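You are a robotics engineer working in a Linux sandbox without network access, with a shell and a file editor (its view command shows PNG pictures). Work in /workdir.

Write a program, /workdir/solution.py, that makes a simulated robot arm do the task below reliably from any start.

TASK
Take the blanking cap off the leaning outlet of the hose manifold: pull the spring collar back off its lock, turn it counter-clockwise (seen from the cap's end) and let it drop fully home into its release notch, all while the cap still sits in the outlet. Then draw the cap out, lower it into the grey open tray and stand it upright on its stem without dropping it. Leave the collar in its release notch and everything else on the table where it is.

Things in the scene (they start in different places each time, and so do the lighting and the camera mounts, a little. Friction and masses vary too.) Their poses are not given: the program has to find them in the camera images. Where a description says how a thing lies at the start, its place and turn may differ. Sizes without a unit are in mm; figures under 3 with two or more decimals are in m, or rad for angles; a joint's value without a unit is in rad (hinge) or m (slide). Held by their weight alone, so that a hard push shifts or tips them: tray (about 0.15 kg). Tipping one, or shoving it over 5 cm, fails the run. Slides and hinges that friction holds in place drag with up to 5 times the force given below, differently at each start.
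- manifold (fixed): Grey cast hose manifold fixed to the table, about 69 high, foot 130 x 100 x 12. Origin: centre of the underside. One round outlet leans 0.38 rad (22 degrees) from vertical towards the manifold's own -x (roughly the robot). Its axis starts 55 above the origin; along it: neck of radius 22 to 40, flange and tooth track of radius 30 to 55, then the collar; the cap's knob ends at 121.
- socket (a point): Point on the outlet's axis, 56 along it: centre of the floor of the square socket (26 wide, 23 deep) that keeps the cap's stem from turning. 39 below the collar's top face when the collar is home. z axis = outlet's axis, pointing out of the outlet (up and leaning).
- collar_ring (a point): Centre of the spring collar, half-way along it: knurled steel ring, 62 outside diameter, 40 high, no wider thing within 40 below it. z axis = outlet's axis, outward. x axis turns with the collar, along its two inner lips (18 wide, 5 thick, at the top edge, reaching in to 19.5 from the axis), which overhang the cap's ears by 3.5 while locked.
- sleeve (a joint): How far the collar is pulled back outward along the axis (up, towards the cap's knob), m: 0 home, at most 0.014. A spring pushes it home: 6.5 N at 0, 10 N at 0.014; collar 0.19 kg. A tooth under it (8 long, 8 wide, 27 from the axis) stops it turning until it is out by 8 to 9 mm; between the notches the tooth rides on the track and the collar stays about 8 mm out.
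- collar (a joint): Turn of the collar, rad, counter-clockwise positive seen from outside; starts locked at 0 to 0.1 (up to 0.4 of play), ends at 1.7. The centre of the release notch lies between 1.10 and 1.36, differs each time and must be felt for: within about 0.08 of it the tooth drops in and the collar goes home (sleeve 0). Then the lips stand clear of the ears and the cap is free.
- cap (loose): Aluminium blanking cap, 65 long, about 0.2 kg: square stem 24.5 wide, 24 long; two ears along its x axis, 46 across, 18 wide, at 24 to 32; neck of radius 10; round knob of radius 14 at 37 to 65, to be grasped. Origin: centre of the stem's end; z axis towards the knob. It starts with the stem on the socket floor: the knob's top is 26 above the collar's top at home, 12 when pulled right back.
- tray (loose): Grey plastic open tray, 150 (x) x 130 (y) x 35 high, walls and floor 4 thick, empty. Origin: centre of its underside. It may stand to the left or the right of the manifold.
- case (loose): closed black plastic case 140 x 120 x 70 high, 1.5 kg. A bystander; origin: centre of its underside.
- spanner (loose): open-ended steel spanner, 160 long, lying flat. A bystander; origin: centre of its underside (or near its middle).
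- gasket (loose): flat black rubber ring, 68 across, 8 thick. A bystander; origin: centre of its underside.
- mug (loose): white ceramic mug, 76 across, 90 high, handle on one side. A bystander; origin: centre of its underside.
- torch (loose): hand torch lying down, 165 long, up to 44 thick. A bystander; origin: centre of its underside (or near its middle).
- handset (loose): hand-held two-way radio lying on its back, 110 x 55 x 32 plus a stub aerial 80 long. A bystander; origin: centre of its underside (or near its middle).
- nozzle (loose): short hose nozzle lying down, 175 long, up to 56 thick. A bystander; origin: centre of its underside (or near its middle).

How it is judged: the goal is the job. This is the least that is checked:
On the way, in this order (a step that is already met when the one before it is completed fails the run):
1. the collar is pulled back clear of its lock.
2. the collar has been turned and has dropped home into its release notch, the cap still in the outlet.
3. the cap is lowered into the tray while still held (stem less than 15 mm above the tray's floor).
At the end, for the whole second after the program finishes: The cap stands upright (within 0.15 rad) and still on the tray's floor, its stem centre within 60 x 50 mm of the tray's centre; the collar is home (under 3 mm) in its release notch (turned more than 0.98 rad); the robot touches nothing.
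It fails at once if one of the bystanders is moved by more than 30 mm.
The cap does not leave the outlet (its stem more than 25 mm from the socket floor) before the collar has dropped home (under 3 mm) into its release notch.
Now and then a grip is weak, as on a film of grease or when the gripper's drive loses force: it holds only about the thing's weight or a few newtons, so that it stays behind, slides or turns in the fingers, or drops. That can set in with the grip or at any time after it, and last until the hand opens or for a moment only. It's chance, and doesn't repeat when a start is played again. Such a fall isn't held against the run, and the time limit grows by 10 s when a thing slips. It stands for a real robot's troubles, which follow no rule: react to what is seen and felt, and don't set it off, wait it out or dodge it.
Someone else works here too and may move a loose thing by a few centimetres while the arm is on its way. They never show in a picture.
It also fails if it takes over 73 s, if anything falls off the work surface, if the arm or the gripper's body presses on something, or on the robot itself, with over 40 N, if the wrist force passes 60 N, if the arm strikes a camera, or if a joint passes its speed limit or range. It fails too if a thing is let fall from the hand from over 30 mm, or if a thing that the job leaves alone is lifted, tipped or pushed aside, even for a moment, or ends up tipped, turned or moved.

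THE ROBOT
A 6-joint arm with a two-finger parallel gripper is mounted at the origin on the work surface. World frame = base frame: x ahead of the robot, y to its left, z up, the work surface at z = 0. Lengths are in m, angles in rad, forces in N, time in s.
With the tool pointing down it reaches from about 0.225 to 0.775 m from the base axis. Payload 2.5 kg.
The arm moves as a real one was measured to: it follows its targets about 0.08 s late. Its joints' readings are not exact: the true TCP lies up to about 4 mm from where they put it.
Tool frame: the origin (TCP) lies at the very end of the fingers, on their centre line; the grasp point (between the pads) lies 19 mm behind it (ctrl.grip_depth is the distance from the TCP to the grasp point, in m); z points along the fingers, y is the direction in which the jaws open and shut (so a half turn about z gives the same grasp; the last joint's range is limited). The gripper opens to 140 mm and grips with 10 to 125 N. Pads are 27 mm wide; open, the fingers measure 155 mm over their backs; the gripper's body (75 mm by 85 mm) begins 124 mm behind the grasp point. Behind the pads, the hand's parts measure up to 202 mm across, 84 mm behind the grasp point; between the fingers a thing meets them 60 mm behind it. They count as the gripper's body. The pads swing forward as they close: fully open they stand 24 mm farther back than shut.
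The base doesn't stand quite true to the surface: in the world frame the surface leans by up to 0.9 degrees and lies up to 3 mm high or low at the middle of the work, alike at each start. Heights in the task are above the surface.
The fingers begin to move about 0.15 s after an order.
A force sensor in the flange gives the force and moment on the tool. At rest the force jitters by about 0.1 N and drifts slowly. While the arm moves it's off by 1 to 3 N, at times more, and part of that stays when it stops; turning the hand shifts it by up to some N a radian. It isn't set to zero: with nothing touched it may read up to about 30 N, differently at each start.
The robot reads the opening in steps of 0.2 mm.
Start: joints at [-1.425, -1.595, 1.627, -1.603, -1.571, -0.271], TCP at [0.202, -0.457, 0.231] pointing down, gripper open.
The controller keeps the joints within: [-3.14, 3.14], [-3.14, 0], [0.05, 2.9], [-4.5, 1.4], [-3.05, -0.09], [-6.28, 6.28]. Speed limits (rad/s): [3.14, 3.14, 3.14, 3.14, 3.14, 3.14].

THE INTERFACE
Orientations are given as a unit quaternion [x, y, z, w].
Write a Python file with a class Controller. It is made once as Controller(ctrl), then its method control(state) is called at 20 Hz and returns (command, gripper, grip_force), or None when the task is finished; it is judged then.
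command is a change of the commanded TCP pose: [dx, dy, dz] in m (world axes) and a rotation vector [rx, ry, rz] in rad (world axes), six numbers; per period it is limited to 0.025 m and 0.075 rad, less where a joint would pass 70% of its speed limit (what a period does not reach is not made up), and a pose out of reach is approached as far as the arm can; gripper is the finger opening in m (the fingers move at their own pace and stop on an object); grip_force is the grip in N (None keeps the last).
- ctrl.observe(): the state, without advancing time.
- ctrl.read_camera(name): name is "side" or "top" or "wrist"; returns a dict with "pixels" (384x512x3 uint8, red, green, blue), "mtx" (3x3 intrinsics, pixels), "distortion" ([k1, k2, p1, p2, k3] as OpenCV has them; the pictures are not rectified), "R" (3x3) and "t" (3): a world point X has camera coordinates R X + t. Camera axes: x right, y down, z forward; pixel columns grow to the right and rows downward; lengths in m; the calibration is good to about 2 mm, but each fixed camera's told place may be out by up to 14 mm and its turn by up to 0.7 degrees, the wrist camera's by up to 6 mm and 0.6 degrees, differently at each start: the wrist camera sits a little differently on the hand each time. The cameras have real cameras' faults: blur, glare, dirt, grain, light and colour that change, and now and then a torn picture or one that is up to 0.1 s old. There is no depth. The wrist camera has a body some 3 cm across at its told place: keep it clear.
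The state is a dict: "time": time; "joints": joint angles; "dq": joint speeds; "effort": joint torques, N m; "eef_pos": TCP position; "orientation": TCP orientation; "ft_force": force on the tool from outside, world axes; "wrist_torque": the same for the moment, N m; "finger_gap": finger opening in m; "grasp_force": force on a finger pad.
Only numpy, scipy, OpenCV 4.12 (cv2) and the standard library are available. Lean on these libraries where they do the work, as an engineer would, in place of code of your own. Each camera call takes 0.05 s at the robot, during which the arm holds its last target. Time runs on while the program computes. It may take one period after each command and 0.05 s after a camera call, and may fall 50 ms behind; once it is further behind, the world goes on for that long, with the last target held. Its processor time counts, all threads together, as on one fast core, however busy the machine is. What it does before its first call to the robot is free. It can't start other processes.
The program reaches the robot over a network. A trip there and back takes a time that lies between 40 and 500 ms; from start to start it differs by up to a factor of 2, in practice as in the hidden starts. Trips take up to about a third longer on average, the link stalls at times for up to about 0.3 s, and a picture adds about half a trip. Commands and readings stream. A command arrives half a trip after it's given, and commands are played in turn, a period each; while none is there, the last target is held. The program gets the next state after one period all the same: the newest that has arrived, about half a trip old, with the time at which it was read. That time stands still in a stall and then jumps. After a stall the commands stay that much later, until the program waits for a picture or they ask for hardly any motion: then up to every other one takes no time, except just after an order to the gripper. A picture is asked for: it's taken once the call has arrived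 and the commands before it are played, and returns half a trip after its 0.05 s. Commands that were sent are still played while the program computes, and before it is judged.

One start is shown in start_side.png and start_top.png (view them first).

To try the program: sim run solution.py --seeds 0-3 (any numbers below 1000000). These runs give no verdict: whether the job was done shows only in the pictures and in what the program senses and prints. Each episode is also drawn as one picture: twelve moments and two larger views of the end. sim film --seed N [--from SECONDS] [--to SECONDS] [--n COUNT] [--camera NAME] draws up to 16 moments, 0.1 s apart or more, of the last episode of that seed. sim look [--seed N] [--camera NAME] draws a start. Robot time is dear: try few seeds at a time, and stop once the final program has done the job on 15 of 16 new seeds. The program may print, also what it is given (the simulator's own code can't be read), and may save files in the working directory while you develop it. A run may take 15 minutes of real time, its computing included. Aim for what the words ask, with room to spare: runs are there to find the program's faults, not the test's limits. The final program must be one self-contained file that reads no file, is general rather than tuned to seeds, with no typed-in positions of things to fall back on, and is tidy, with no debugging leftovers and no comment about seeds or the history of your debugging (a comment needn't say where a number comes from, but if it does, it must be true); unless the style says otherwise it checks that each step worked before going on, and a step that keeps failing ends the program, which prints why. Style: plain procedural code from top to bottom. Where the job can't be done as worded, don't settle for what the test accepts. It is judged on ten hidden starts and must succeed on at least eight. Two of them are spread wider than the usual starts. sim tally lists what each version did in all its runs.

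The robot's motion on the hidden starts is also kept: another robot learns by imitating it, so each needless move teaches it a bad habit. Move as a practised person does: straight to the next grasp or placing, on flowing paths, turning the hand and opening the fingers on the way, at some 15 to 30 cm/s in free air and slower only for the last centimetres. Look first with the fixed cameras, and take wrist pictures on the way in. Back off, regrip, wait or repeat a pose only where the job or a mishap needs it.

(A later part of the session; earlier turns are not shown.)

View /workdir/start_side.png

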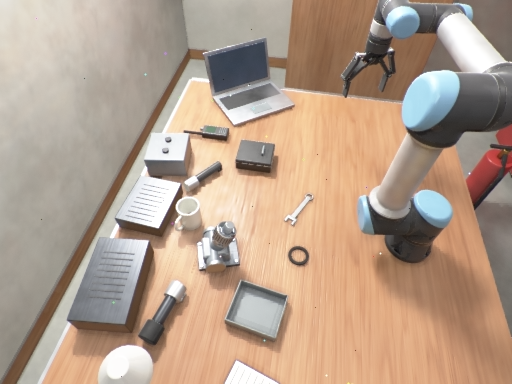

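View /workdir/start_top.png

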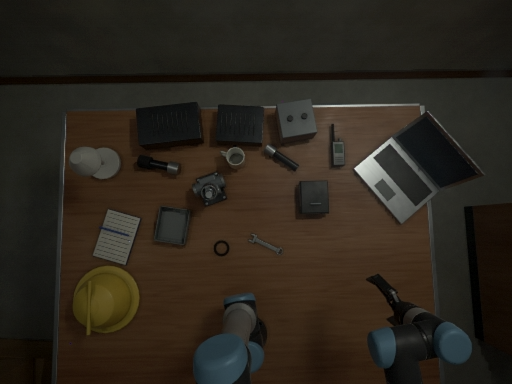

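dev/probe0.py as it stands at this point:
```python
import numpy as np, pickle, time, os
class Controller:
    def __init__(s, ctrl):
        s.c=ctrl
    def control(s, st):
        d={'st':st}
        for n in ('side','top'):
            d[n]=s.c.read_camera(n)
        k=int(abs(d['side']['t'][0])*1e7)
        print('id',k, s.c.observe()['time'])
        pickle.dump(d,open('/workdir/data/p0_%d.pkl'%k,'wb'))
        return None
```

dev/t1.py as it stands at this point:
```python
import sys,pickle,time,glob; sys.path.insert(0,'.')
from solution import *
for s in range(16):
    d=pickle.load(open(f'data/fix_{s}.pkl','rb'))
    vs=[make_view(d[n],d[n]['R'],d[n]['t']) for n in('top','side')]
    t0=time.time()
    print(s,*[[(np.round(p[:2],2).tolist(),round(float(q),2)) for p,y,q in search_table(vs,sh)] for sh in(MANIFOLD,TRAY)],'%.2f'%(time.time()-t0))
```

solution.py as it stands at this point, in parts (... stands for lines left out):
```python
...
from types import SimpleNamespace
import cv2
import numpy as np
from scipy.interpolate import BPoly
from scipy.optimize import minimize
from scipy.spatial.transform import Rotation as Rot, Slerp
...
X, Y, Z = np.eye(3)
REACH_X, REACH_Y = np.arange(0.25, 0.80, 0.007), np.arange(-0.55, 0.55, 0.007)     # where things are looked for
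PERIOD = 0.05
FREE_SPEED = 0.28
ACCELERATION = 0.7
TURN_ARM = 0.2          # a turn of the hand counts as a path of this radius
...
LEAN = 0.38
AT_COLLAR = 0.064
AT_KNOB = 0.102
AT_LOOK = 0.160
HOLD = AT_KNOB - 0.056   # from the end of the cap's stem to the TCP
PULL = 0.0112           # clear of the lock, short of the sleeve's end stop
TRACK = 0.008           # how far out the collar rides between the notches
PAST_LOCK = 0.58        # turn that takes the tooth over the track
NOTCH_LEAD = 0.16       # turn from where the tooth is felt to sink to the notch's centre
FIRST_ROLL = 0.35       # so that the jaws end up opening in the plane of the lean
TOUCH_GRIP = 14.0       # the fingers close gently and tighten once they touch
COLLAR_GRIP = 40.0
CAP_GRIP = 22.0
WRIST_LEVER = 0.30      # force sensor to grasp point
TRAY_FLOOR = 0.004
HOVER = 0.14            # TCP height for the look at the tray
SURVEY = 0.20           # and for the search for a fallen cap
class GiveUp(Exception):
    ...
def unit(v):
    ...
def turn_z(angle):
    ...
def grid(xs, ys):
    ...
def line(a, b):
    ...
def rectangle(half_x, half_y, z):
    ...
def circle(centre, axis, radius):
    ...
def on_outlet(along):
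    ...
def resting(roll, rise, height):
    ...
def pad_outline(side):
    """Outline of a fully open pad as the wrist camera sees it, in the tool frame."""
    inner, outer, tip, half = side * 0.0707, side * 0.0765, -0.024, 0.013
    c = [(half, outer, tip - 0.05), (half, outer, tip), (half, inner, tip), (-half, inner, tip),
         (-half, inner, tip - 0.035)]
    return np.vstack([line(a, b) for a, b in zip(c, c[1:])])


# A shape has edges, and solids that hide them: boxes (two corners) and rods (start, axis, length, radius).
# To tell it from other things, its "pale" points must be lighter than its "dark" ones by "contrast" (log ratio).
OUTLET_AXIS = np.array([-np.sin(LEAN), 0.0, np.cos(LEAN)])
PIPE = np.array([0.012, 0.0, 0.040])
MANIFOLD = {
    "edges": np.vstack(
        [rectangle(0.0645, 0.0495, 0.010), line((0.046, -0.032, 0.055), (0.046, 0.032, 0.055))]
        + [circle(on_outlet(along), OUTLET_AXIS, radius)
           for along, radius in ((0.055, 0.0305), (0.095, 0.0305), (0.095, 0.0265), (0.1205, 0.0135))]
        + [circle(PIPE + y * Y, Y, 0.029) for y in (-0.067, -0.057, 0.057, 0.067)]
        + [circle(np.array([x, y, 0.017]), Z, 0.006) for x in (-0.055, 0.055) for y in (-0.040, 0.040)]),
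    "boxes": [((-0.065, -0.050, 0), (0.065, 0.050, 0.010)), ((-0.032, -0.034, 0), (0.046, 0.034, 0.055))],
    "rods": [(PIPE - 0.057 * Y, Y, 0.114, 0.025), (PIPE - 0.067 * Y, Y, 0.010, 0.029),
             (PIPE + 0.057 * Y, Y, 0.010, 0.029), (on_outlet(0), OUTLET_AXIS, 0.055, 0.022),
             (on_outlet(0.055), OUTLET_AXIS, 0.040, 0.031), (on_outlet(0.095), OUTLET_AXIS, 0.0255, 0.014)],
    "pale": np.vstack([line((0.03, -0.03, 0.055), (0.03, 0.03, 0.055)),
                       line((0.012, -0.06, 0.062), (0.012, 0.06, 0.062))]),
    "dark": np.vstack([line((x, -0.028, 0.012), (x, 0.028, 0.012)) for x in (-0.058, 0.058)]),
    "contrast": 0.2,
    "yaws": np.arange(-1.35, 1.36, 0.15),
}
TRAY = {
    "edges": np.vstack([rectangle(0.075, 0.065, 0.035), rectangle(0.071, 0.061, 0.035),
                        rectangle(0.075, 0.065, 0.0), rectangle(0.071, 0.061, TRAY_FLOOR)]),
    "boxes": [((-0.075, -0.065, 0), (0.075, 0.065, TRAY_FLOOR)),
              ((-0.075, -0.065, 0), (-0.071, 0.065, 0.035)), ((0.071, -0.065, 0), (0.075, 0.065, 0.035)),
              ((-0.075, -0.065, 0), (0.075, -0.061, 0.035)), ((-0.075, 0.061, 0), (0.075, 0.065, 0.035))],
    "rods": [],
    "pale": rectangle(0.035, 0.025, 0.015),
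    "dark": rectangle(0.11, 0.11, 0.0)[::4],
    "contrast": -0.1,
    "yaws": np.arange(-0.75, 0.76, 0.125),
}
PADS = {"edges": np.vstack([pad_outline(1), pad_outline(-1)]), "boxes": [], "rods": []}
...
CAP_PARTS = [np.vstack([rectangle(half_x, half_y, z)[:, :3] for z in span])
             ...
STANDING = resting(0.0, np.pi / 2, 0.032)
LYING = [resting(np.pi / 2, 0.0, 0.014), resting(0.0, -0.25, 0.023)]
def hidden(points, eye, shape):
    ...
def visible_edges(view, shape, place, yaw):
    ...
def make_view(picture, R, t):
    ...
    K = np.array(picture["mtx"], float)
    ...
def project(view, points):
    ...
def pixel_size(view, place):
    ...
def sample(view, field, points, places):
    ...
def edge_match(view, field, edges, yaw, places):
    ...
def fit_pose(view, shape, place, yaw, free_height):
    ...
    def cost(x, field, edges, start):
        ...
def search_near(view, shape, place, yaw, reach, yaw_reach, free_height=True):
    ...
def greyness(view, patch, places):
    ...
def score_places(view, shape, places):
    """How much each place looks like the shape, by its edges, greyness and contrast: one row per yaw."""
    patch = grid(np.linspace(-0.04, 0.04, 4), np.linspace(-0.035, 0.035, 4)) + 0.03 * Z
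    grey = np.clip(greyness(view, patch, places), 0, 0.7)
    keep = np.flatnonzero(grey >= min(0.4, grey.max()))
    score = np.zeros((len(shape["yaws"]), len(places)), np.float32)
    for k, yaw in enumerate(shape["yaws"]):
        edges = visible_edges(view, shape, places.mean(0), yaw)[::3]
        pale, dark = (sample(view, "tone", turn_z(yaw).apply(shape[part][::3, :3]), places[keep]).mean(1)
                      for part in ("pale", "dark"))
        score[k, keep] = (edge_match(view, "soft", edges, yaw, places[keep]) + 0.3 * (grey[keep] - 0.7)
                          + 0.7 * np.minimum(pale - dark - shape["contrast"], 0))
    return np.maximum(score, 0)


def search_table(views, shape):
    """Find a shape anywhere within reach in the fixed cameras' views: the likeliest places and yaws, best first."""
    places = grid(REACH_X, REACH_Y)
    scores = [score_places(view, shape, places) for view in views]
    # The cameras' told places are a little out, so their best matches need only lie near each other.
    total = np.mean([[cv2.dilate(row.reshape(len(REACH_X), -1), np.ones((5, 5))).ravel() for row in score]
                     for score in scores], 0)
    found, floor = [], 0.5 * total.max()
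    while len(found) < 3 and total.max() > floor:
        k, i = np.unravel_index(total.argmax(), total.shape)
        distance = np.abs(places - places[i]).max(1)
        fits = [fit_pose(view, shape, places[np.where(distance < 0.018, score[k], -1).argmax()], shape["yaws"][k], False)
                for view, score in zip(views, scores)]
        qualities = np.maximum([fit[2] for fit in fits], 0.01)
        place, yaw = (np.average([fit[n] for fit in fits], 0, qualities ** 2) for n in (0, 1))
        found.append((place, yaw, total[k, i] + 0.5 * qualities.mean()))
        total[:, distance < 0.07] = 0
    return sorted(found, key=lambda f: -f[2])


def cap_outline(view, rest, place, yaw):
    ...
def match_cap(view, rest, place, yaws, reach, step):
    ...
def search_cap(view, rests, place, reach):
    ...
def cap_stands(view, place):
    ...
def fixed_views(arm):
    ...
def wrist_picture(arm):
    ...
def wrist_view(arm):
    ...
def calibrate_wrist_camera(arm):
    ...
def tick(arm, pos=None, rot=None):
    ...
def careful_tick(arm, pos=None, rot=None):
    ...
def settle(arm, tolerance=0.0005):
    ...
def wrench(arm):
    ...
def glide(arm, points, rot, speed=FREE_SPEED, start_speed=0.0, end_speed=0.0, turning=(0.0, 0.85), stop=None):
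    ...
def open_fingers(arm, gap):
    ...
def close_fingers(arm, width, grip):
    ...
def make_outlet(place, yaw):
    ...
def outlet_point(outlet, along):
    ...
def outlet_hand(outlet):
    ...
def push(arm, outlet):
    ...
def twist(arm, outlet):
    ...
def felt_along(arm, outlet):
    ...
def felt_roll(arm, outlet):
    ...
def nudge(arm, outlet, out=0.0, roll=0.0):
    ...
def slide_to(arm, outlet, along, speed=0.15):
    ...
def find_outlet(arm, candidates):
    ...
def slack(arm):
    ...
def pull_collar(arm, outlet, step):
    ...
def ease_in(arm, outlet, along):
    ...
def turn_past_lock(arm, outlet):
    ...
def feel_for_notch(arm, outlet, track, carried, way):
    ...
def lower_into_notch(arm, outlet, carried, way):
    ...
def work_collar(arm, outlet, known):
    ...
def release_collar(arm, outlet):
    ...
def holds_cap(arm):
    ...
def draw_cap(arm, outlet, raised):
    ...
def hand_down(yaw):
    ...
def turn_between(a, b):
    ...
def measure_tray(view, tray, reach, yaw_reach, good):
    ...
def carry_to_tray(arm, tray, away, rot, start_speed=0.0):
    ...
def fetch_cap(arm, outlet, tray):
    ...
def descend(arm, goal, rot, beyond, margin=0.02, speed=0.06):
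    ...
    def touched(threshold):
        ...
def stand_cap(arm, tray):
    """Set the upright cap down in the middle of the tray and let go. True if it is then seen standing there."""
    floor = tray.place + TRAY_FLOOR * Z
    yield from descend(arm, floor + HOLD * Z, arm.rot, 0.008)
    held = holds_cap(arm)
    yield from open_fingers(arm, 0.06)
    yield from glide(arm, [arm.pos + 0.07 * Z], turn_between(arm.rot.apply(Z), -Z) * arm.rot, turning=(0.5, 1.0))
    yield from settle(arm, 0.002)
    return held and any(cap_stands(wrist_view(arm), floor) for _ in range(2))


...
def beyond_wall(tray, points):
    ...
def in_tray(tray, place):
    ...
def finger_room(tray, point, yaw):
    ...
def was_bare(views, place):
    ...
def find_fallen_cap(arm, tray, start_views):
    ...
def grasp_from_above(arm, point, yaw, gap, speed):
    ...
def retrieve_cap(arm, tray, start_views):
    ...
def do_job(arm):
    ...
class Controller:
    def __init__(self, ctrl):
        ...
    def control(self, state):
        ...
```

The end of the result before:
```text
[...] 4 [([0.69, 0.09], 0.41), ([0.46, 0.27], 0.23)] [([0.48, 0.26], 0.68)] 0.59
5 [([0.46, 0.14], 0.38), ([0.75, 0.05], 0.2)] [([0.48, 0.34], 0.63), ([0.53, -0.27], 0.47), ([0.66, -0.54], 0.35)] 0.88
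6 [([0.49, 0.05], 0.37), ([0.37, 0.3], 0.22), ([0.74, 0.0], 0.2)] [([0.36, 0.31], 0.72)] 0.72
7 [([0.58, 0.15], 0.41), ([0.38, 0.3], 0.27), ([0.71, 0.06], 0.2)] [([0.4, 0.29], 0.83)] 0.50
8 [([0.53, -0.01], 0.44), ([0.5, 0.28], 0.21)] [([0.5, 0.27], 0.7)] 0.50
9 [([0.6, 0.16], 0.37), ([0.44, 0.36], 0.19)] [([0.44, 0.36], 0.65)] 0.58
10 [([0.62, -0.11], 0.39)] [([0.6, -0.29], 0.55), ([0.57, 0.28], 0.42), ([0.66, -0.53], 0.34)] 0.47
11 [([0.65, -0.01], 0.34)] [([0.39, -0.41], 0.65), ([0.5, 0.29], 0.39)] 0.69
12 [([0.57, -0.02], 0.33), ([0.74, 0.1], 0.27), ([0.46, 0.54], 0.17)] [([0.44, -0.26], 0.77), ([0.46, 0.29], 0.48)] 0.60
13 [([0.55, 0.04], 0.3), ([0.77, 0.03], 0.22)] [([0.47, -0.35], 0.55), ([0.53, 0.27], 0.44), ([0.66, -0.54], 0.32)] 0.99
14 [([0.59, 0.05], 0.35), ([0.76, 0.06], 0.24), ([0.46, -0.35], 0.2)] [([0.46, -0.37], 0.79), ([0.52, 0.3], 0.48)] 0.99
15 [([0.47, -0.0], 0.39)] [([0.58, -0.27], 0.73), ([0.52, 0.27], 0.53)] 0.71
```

```bash
cd /workdir; sim run dev/probe0.py --seeds 100-139 > dev/log0.txt; sed 's/run_{seed}/fix_{seed}/' dev/ren.py > dev/ren0.py; python3 dev/ren0.py dev/log0.txt
cat > dev/t1.py <<'E'
import sys,pickle,time,glob; sys.path.insert(0,'.')
from solution import *
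ims=[]
for s in range(100,140):
    d=pickle.load(open(f'data/fix_{s}.pkl','rb'))
    vs=[make_view(d[n],d[n]['R'],d[n]['t']) for n in('top','side')]
    R=[search_table(vs,sh) for sh in(MANIFOLD,TRAY)]
    print(s,*['%.2f %.2f y%.2f q%.2f / %.2f |'%(*r[0][0][:2],r[0][1],r[0][2],r[1][2] if len(r)>1 else 0) for r in R])
    im=np.ascontiguousarray(d['top']['pixels'][:,:,::-1])
    for r,sh,col in zip(R,(MANIFOLD,TRAY),((0,255,0),(0,0,255))):
        p,y,q=r[0];P=project(vs[0],p+turn_z(y).apply(np.array([[-.09,-.08,0],[.09,-.08,0],[.09,.08,0],[-.09,.08,0]])));cv2.polylines(im,[np.int32(P)],True,col,1)
    ims.append(cv2.putText(im[110:280,125:375].copy(),str(s),(3,165),0,.5,(255,255,255)))
cv2.imwrite('dev/m.png',np.vstack([np.hstack(ims[k:k+8]) for k in range(0,40,8)]))
E
OMP_NUM_THREADS=1 python3 dev/t1.py
```

View /workdir/dev/m.png

```text
100 0.60 0.02 y-0.25 q0.38 / 0.19 | 0.40 0.31 y0.06 q0.72 / 0.00 |
101 0.68 -0.06 y-0.22 q0.39 / 0.24 | 0.49 -0.20 y-0.13 q0.71 / 0.47 |
102 0.50 0.04 y0.04 q0.32 / 0.17 | 0.46 -0.26 y0.11 q0.75 / 0.49 |
103 0.46 -0.13 y0.29 q0.32 / 0.21 | 0.58 0.21 y-0.01 q0.77 / 0.00 |
104 0.55 -0.06 y-0.25 q0.20 / 0.18 | 0.45 -0.39 y0.13 q0.78 / 0.00 |
105 0.63 -0.01 y-0.14 q0.33 / 0.25 | 0.54 -0.33 y-0.12 q0.72 / 0.50 |
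106 0.56 -0.06 y0.10 q0.38 / 0.24 | 0.39 -0.18 y0.19 q0.68 / 0.60 |
107 0.50 -0.01 y0.09 q0.41 / 0.00 | 0.42 -0.18 y-0.19 q0.67 / 0.51 |
108 0.51 -0.00 y-0.40 q0.37 / 0.22 | 0.53 -0.18 y0.03 q0.69 / 0.37 |
109 0.47 -0.01 y-0.02 q0.40 / 0.19 | 0.56 -0.20 y0.06 q0.69 / 0.47 |
110 0.46 0.05 y0.32 q0.31 / 0.23 | 0.38 0.36 y-0.17 q0.72 / 0.51 |
111 0.48 -0.12 y0.19 q0.38 / 0.22 | 0.59 -0.32 y-0.16 q0.78 / 0.48 |
112 0.47 0.08 y0.34 q0.36 / 0.21 | 0.56 0.33 y-0.07 q0.75 / 0.00 |
113 0.63 -0.07 y-0.42 q0.41 / 0.23 | 0.58 0.31 y-0.03 q0.75 / 0.00 |
114 0.58 -0.09 y-0.44 q0.40 / 0.23 | 0.47 0.26 y-0.01 q0.78 / 0.00 |
115 0.61 0.08 y0.58 q0.32 / 0.19 | 0.54 0.34 y-0.01 q0.68 / 0.00 |
116 0.47 0.11 y0.56 q0.27 / 0.18 | 0.61 0.32 y0.17 q0.63 / 0.49 |
117 0.51 0.01 y-0.41 q0.38 / 0.21 | 0.41 -0.37 y0.17 q0.71 / 0.44 |
118 0.62 0.16 y-0.22 q0.36 / 0.23 | 0.50 0.36 y0.06 q0.61 / 0.51 |
119 0.65 -0.05 y-0.43 q0.45 / 0.24 | 0.43 -0.25 y-0.13 q0.67 / 0.46 |
120 0.61 0.03 y0.49 q0.40 / 0.00 | 0.57 -0.22 y-0.05 q0.56 / 0.36 |
121 0.46 0.09 y0.32 q0.35 / 0.16 | 0.45 -0.32 y0.17 q0.63 / 0.00 |
122 0.48 0.02 y-0.28 q0.36 / 0.23 | 0.43 0.30 y0.04 q0.76 / 0.55 |
123 0.65 0.03 y-0.14 q0.30 / 0.20 | 0.41 0.19 y-0.03 q0.69 / 0.00 |
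124 0.52 0.04 y0.08 q0.24 / 0.24 | 0.57 0.37 y0.18 q0.71 / 0.54 |
125 0.65 0.03 y-0.09 q0.33 / 0.16 | 0.40 -0.18 y-0.11 q0.63 / 0.46 |
126 0.49 0.07 y0.11 q0.38 / 0.22 | 0.57 -0.41 y-0.16 q0.73 / 0.50 |
127 0.47 0.02 y0.48 q0.35 / 0.27 | 0.51 0.31 y0.17 q0.72 / 0.00 |
128 0.60 0.05 y0.13 q0.42 / 0.00 | 0.45 0.35 y0.14 q0.69 / 0.00 |
129 0.56 0.12 y-0.09 q0.41 / 0.26 | 0.57 -0.32 y-0.14 q0.70 / 0.48 |
130 0.48 -0.13 y-0.31 q0.36 / 0.23 | 0.41 -0.35 y0.08 q0.61 / 0.54 |
131 0.57 -0.10 y-0.43 q0.40 / 0.23 | 0.39 -0.30 y0.08 q0.83 / 0.00 |
132 0.59 0.04 y0.54 q0.36 / 0.19 | 0.58 -0.26 y-0.11 q0.72 / 0.57 |
133 0.53 0.01 y-0.36 q0.35 / 0.18 | 0.47 -0.24 y-0.09 q0.58 / 0.38 |
134 0.58 -0.03 y-0.08 q0.21 / 0.18 | 0.44 -0.19 y-0.18 q0.68 / 0.00 |
135 0.47 -0.11 y0.38 q0.36 / 0.27 | 0.44 0.35 y-0.15 q0.79 / 0.00 |
136 0.58 -0.14 y0.13 q0.42 / 0.00 | 0.43 -0.33 y-0.15 q0.68 / 0.48 |
137 0.50 -0.11 y-0.01 q0.32 / 0.26 | 0.47 -0.28 y-0.03 q0.72 / 0.50 |
138 0.57 -0.05 y0.52 q0.34 / 0.24 | 0.51 0.31 y-0.13 q0.74 / 0.00 |
139 0.58 -0.02 y-0.29 q0.41 / 0.23 | 0.65 -0.30 y-0.14 q0.67 / 0.37 |
```

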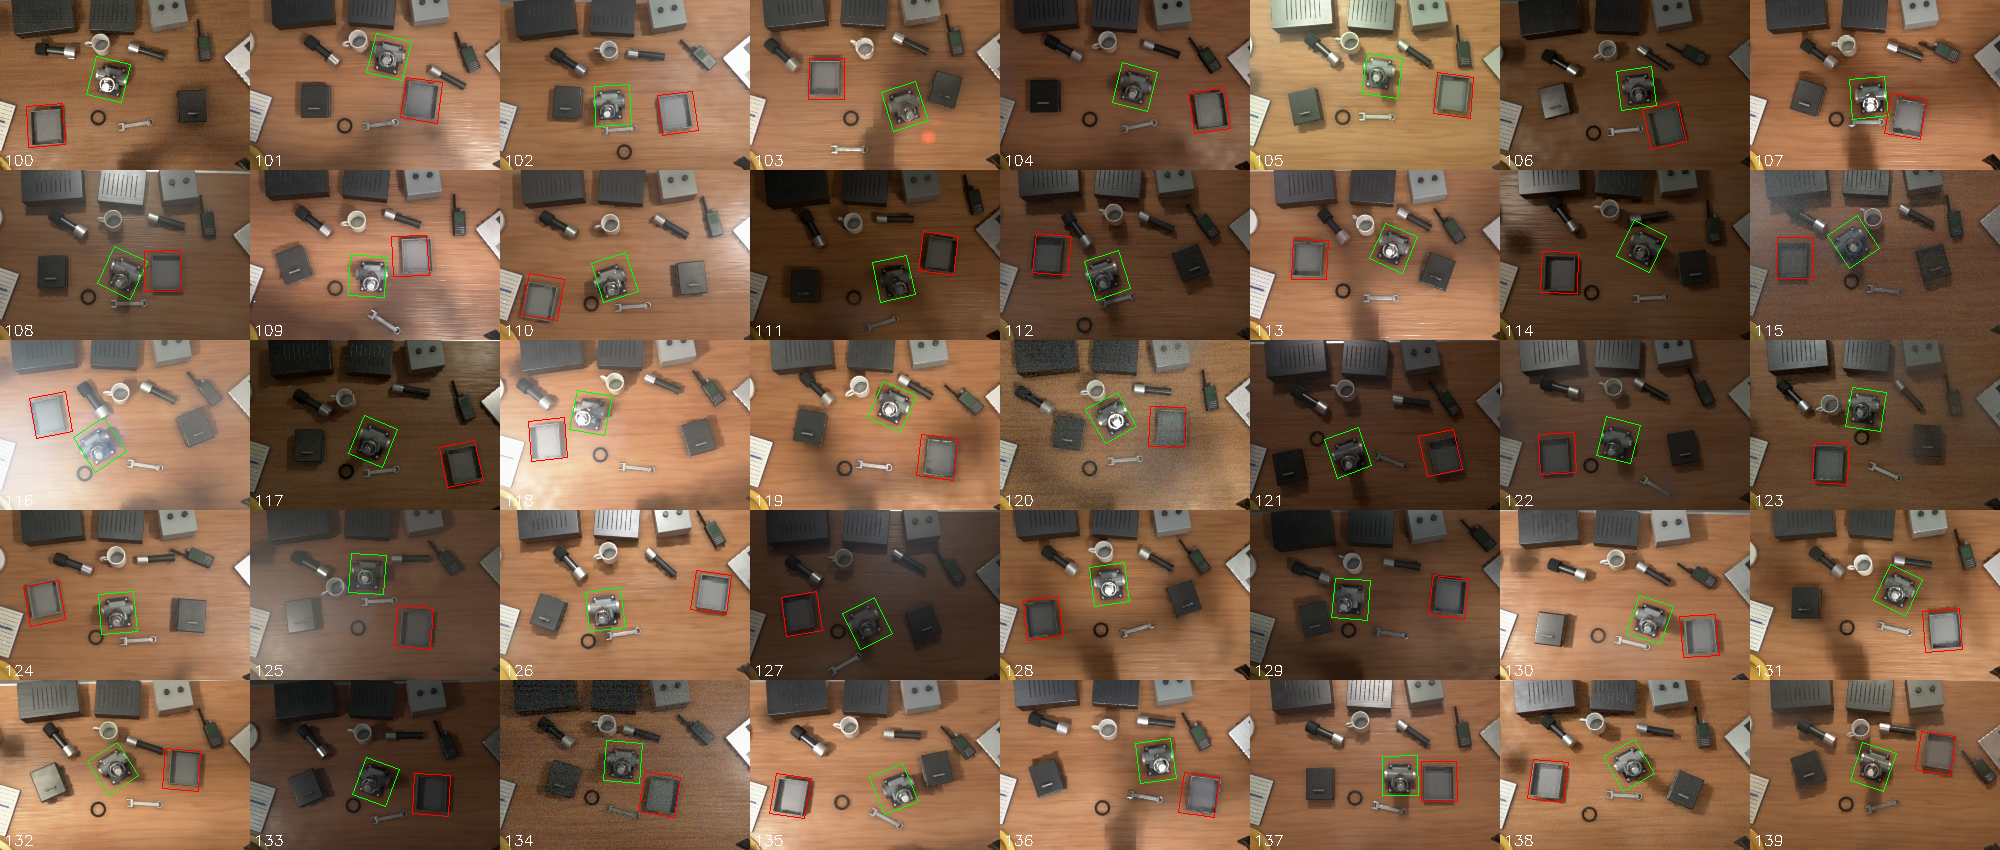

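```bash
cd /workdir; cat > dev/t9.py <<'E'
import sys,pickle,time,glob; sys.path.insert(0,'.')
from solution import *
ims=[]
for s,p in ((104,(.55,-.06)),(124,(.52,.04)),(134,(.58,-.03)),(116,(.47,.11)),(123,(.65,.03))):
    d=pickle.load(open(f'data/fix_{s}.pkl','rb'));p=np.r_[p,0]
    row=[]
    for n in('top','side'):
        v=make_view(d[n],d[n]['R'],d[n]['t']);pl=grid(REACH_X,REACH_Y);sc=score_places(v,MANIFOLD,pl);sc[:,np.abs(pl-p).max(1)>.06]=0
        k,i=np.unravel_index(sc.argmax(),sc.shape);f=fit_pose(v,MANIFOLD,pl[i],MANIFOLD['yaws'][k],False)
        print(s,n,np.round(f[0]*1000),'%.2f q %.2f coarse %.2f'%(f[1],f[2],sc.max()))
        u=project(v,p+.05*Z);row.append(cv2.resize(cv2.getRectSubPix(np.ascontiguousarray(d[n]['pixels'][:,:,::-1]),(90,90),tuple(u)),None,fx=3.5,fy=3.5,interpolation=cv2.INTER_CUBIC))
    ims.append(np.vstack(row))
cv2.imwrite('dev/m.png',np.hstack(ims))
E
OMP_NUM_THREADS=1 python3 dev/t9.py
```

View /workdir/dev/m.png

```text
104 top [549. -60.   0.] -0.25 q 0.34 coarse 0.21
104 side [535. -45.   0.] 1.31 q 0.09 coarse 0.04
124 top [523.  32.   0.] 0.10 q 0.35 coarse 0.21
124 side [481.  58.   0.] -1.34 q 0.17 coarse 0.09
134 top [577. -27.   0.] -0.10 q 0.24 coarse 0.16
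134 side [565.  -6.   0.] -1.31 q 0.17 coarse 0.13
116 top [467. 120.   0.] 0.56 q 0.24 coarse 0.07
116 side [476. 103.   0.] 0.56 q 0.30 coarse 0.20
123 top [656.  44.   0.] -0.13 q 0.26 coarse 0.14
123 side [648.  27.   0.] -0.15 q 0.31 coarse 0.18
```

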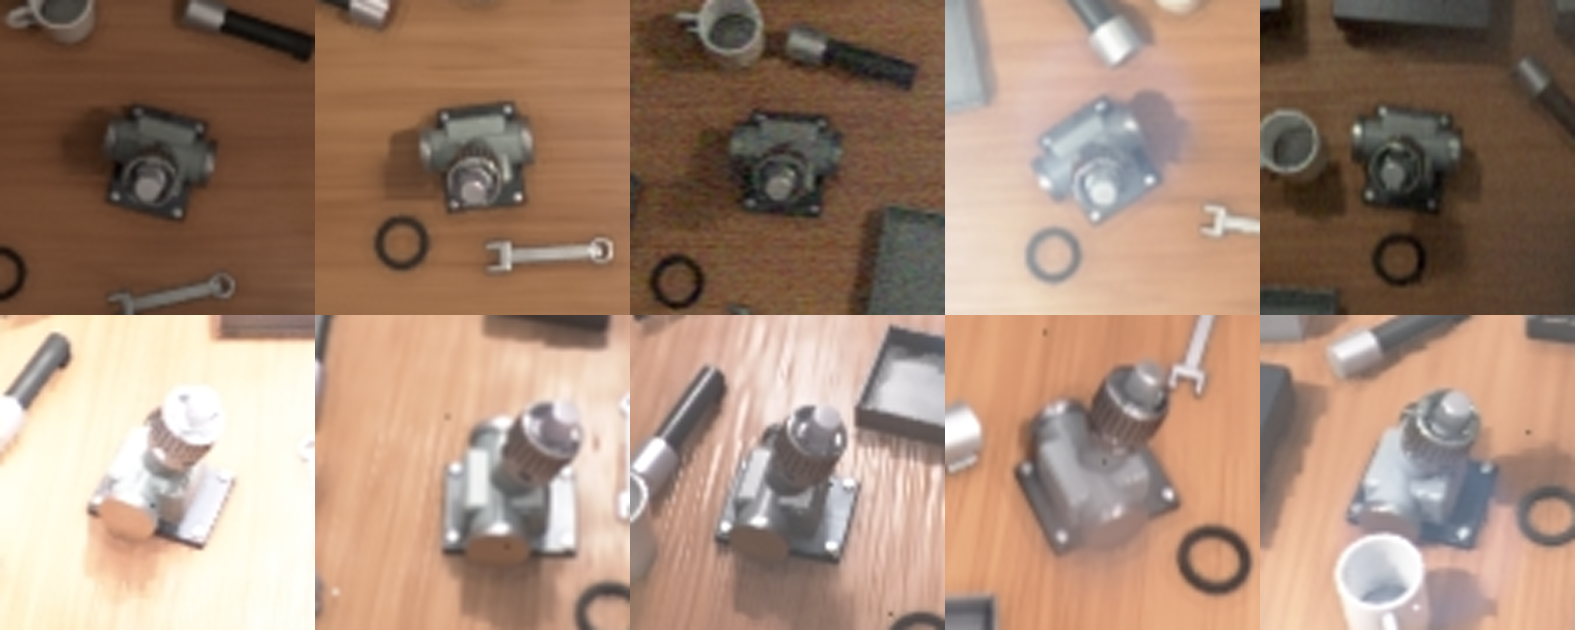

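```bash
cd /workdir; cat > dev/t10.py <<'E'
import sys,pickle,time,glob; sys.path.insert(0,'.')
import numpy as np
src=open('solution.py').read()
name,cap,dil=sys.argv[1],float(sys.argv[2]),int(sys.argv[3])
src=src.replace('np.minimum(pale - dark - shape["contrast"], 0)',f'np.clip(pale - dark - shape["contrast"], -{cap}, 0)').replace('np.ones((5, 5))',f'np.ones(({dil},{dil}))').replace('distance < 0.018',f'distance < {dil*.0036}')
G={};exec(src,G)
try: ref=pickle.load(open(f'data/ref_{name}.pkl','rb'))
except: ref={}
M=[]
for s in [*range(16),*range(100,140)]:
    d=pickle.load(open(f'data/fix_{s}.pkl','rb'))
    vs=[G['make_view'](d[n],d[n]['R'],d[n]['t']) for n in('top','side')]
    r=G['search_table'](vs,G[name]);ref.setdefault(s,r[0][0])
    ok=np.linalg.norm(r[0][0]-ref[s])<.03
    M.append((round(float((r[0][2]-(r[1][2] if len(r)>1 else 0))*(1 if ok else -1)),2),s))
pickle.dump(ref,open(f'data/ref_{name}.pkl','wb'));print(sys.argv[1:],sorted(M)[:9],np.median([m for m,s in M]))
E
export OMP_NUM_THREADS=1; python3 dev/t10.py MANIFOLD 9 5 & python3 dev/t10.py TRAY 9 5; wait; python3 dev/t10.py MANIFOLD 0 5 & python3 dev/t10.py MANIFOLD .07 5 & python3 dev/t10.py MANIFOLD .07 7 & python3 dev/t10.py TRAY 9 7; wait;  python3 dev/t10.py MANIFOLD .12 7 & python3 dev/t10.py MANIFOLD .04 7 & python3 dev/t10.py TRAY .3 7; wait
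```

```text
['TRAY', '9', '5'] [(0.08, 106), (0.08, 130), (0.11, 13), (0.11, 118), (0.14, 10), (0.14, 116), (0.15, 107), (0.15, 132), (0.16, 5)] 0.25
['MANIFOLD', '9', '5'] [(0.0, 124), (0.02, 104), (0.03, 134), (0.06, 12), (0.06, 137), (0.07, 127), (0.08, 0), (0.08, 13), (0.08, 110)] 0.15
['TRAY', '9', '7'] [(0.07, 130), (0.08, 106), (0.11, 13), (0.11, 118), (0.12, 12), (0.14, 10), (0.14, 110), (0.14, 116), (0.14, 120)] 0.21
['MANIFOLD', '.07', '7'] [(0.06, 137), (0.07, 127), (0.08, 0), (0.08, 13), (0.08, 124), (0.09, 1), (0.09, 105), (0.09, 110), (0.09, 116)] 0.14
['MANIFOLD', '.07', '5'] [(0.06, 137), (0.07, 124), (0.07, 127), (0.08, 0), (0.08, 13), (0.09, 1), (0.09, 105), (0.09, 110), (0.09, 116)] 0.15
['MANIFOLD', '0', '5'] [(0.05, 137), (0.07, 105), (0.07, 127), (0.08, 13), (0.08, 104), (0.09, 0), (0.09, 110), (0.09, 111), (0.09, 116)] 0.135
['TRAY', '.3', '7'] [(0.07, 130), (0.08, 106), (0.1, 13), (0.11, 118), (0.12, 10), (0.12, 12), (0.14, 110), (0.14, 116), (0.14, 120)] 0.21
['MANIFOLD', '.12', '7'] [(0.06, 124), (0.06, 137), (0.07, 127), (0.08, 0), (0.08, 12), (0.08, 13), (0.09, 1), (0.09, 105), (0.09, 110)] 0.14
['MANIFOLD', '.04', '7'] [(0.06, 137), (0.07, 127), (0.08, 0), (0.08, 13), (0.09, 1), (0.09, 104), (0.09, 110), (0.09, 116), (0.09, 124)] 0.14
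```

```bash
cd /workdir; python3 - <<'E'
s=open('solution.py').read()
def rep(a,b):
    global s
    assert s.count(a)==1,a
    s=s.replace(a,b)
rep('0.7 * np.minimum(pale - dark - shape["contrast"], 0))','0.7 * np.clip(pale - dark - shape["contrast"], -shape["penalty"], 0))')
rep('"contrast": 0.2,','"contrast": 0.2, "penalty": 0.05,')
rep('"contrast": -0.1,','"contrast": -0.1, "penalty": 0.6,')
rep('''by "contrast" (log ratio).''','''by "contrast" (log ratio);
# a shortfall counts against a place, up to "penalty".''')
rep('np.ones((5, 5))','np.ones((7, 7))');rep('distance < 0.018','distance < 0.025')
rep('''    yield from open_fingers(arm, 0.06)
    yield from glide(arm, [arm.pos + 0.07''','''    yield from open_fingers(arm, 0.05)
    yield from glide(arm, [arm.pos + 0.07''')
open('solution.py','w').write(s)
E
cat > dev/t11.py <<'E'
import sys,pickle; sys.path.insert(0,'.')
from solution import *
np.set_printoptions(precision=2,suppress=True,linewidth=150)
A=[];B=[]
for s in [*range(16),*range(100,140)]:
    d=pickle.load(open(f'data/fix_{s}.pkl','rb'))
    vs=[make_view(d[n],d[n]['R'],d[n]['t']) for n in('top','side')]
    r=search_table(vs,TRAY)
    for k,(p,y,q) in enumerate(r[:2]):
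        row=[s,q]
        for v in vs:
            f=search_near(v,TRAY,p,y,.025,.05,False)
            a,b=(sample(v,'tone',turn_z(y).apply(TRAY[n][:,:3]),f[0][None]).mean() for n in('pale','dark'))
            row+=[f[2],a-b]
        (B if k else A).append(row)
A=np.array(A);B=np.array(B)
for X_ in A,B: print(np.percentile(X_[:,1:],[0,5,50,95,100],axis=0))
print(A[np.argsort(A[:,1])[:6]]);print(B[np.argsort(-B[:,1])[:8]])
E
OMP_NUM_THREADS=1 python3 dev/t11.py
```

```text
[[ 0.55  0.31 -0.08  0.32 -0.11]
 [ 0.57  0.38 -0.    0.41 -0.  ]
 [ 0.71  0.53  0.1   0.56  0.08]
 [ 0.79  0.65  0.19  0.65  0.16]
 [ 0.83  0.66  0.2   0.66  0.19]]
[[ 0.37  0.31 -0.45  0.22 -0.51]
 [ 0.41  0.33 -0.39  0.36 -0.39]
 [ 0.51  0.49 -0.    0.5  -0.1 ]
 [ 0.6   0.6   0.24  0.64  0.17]
 [ 0.65  0.65  0.45  0.66  0.28]]
[[ 13.     0.55   0.37   0.07   0.46   0.05]
 [ 10.     0.55   0.47   0.19   0.36   0.14]
 [120.     0.56   0.31   0.04   0.55   0.  ]
 [133.     0.58   0.56   0.02   0.32   0.03]
 [130.     0.61   0.52   0.11   0.41   0.06]
 [118.     0.61   0.42   0.09   0.49   0.09]]
[[ 12.     0.65   0.6    0.07   0.57   0.16]
 [106.     0.6    0.49   0.25   0.5   -0.32]
 [131.     0.6    0.63   0.18   0.66   0.19]
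 [110.     0.59   0.4   -0.11   0.46  -0.04]
 [124.     0.58   0.45  -0.18   0.44  -0.1 ]
 [132.     0.57   0.45   0.01   0.54  -0.39]
 [  1.     0.56   0.65   0.04   0.6    0.05]
 [122.     0.56   0.57  -0.39   0.51  -0.25]]
```

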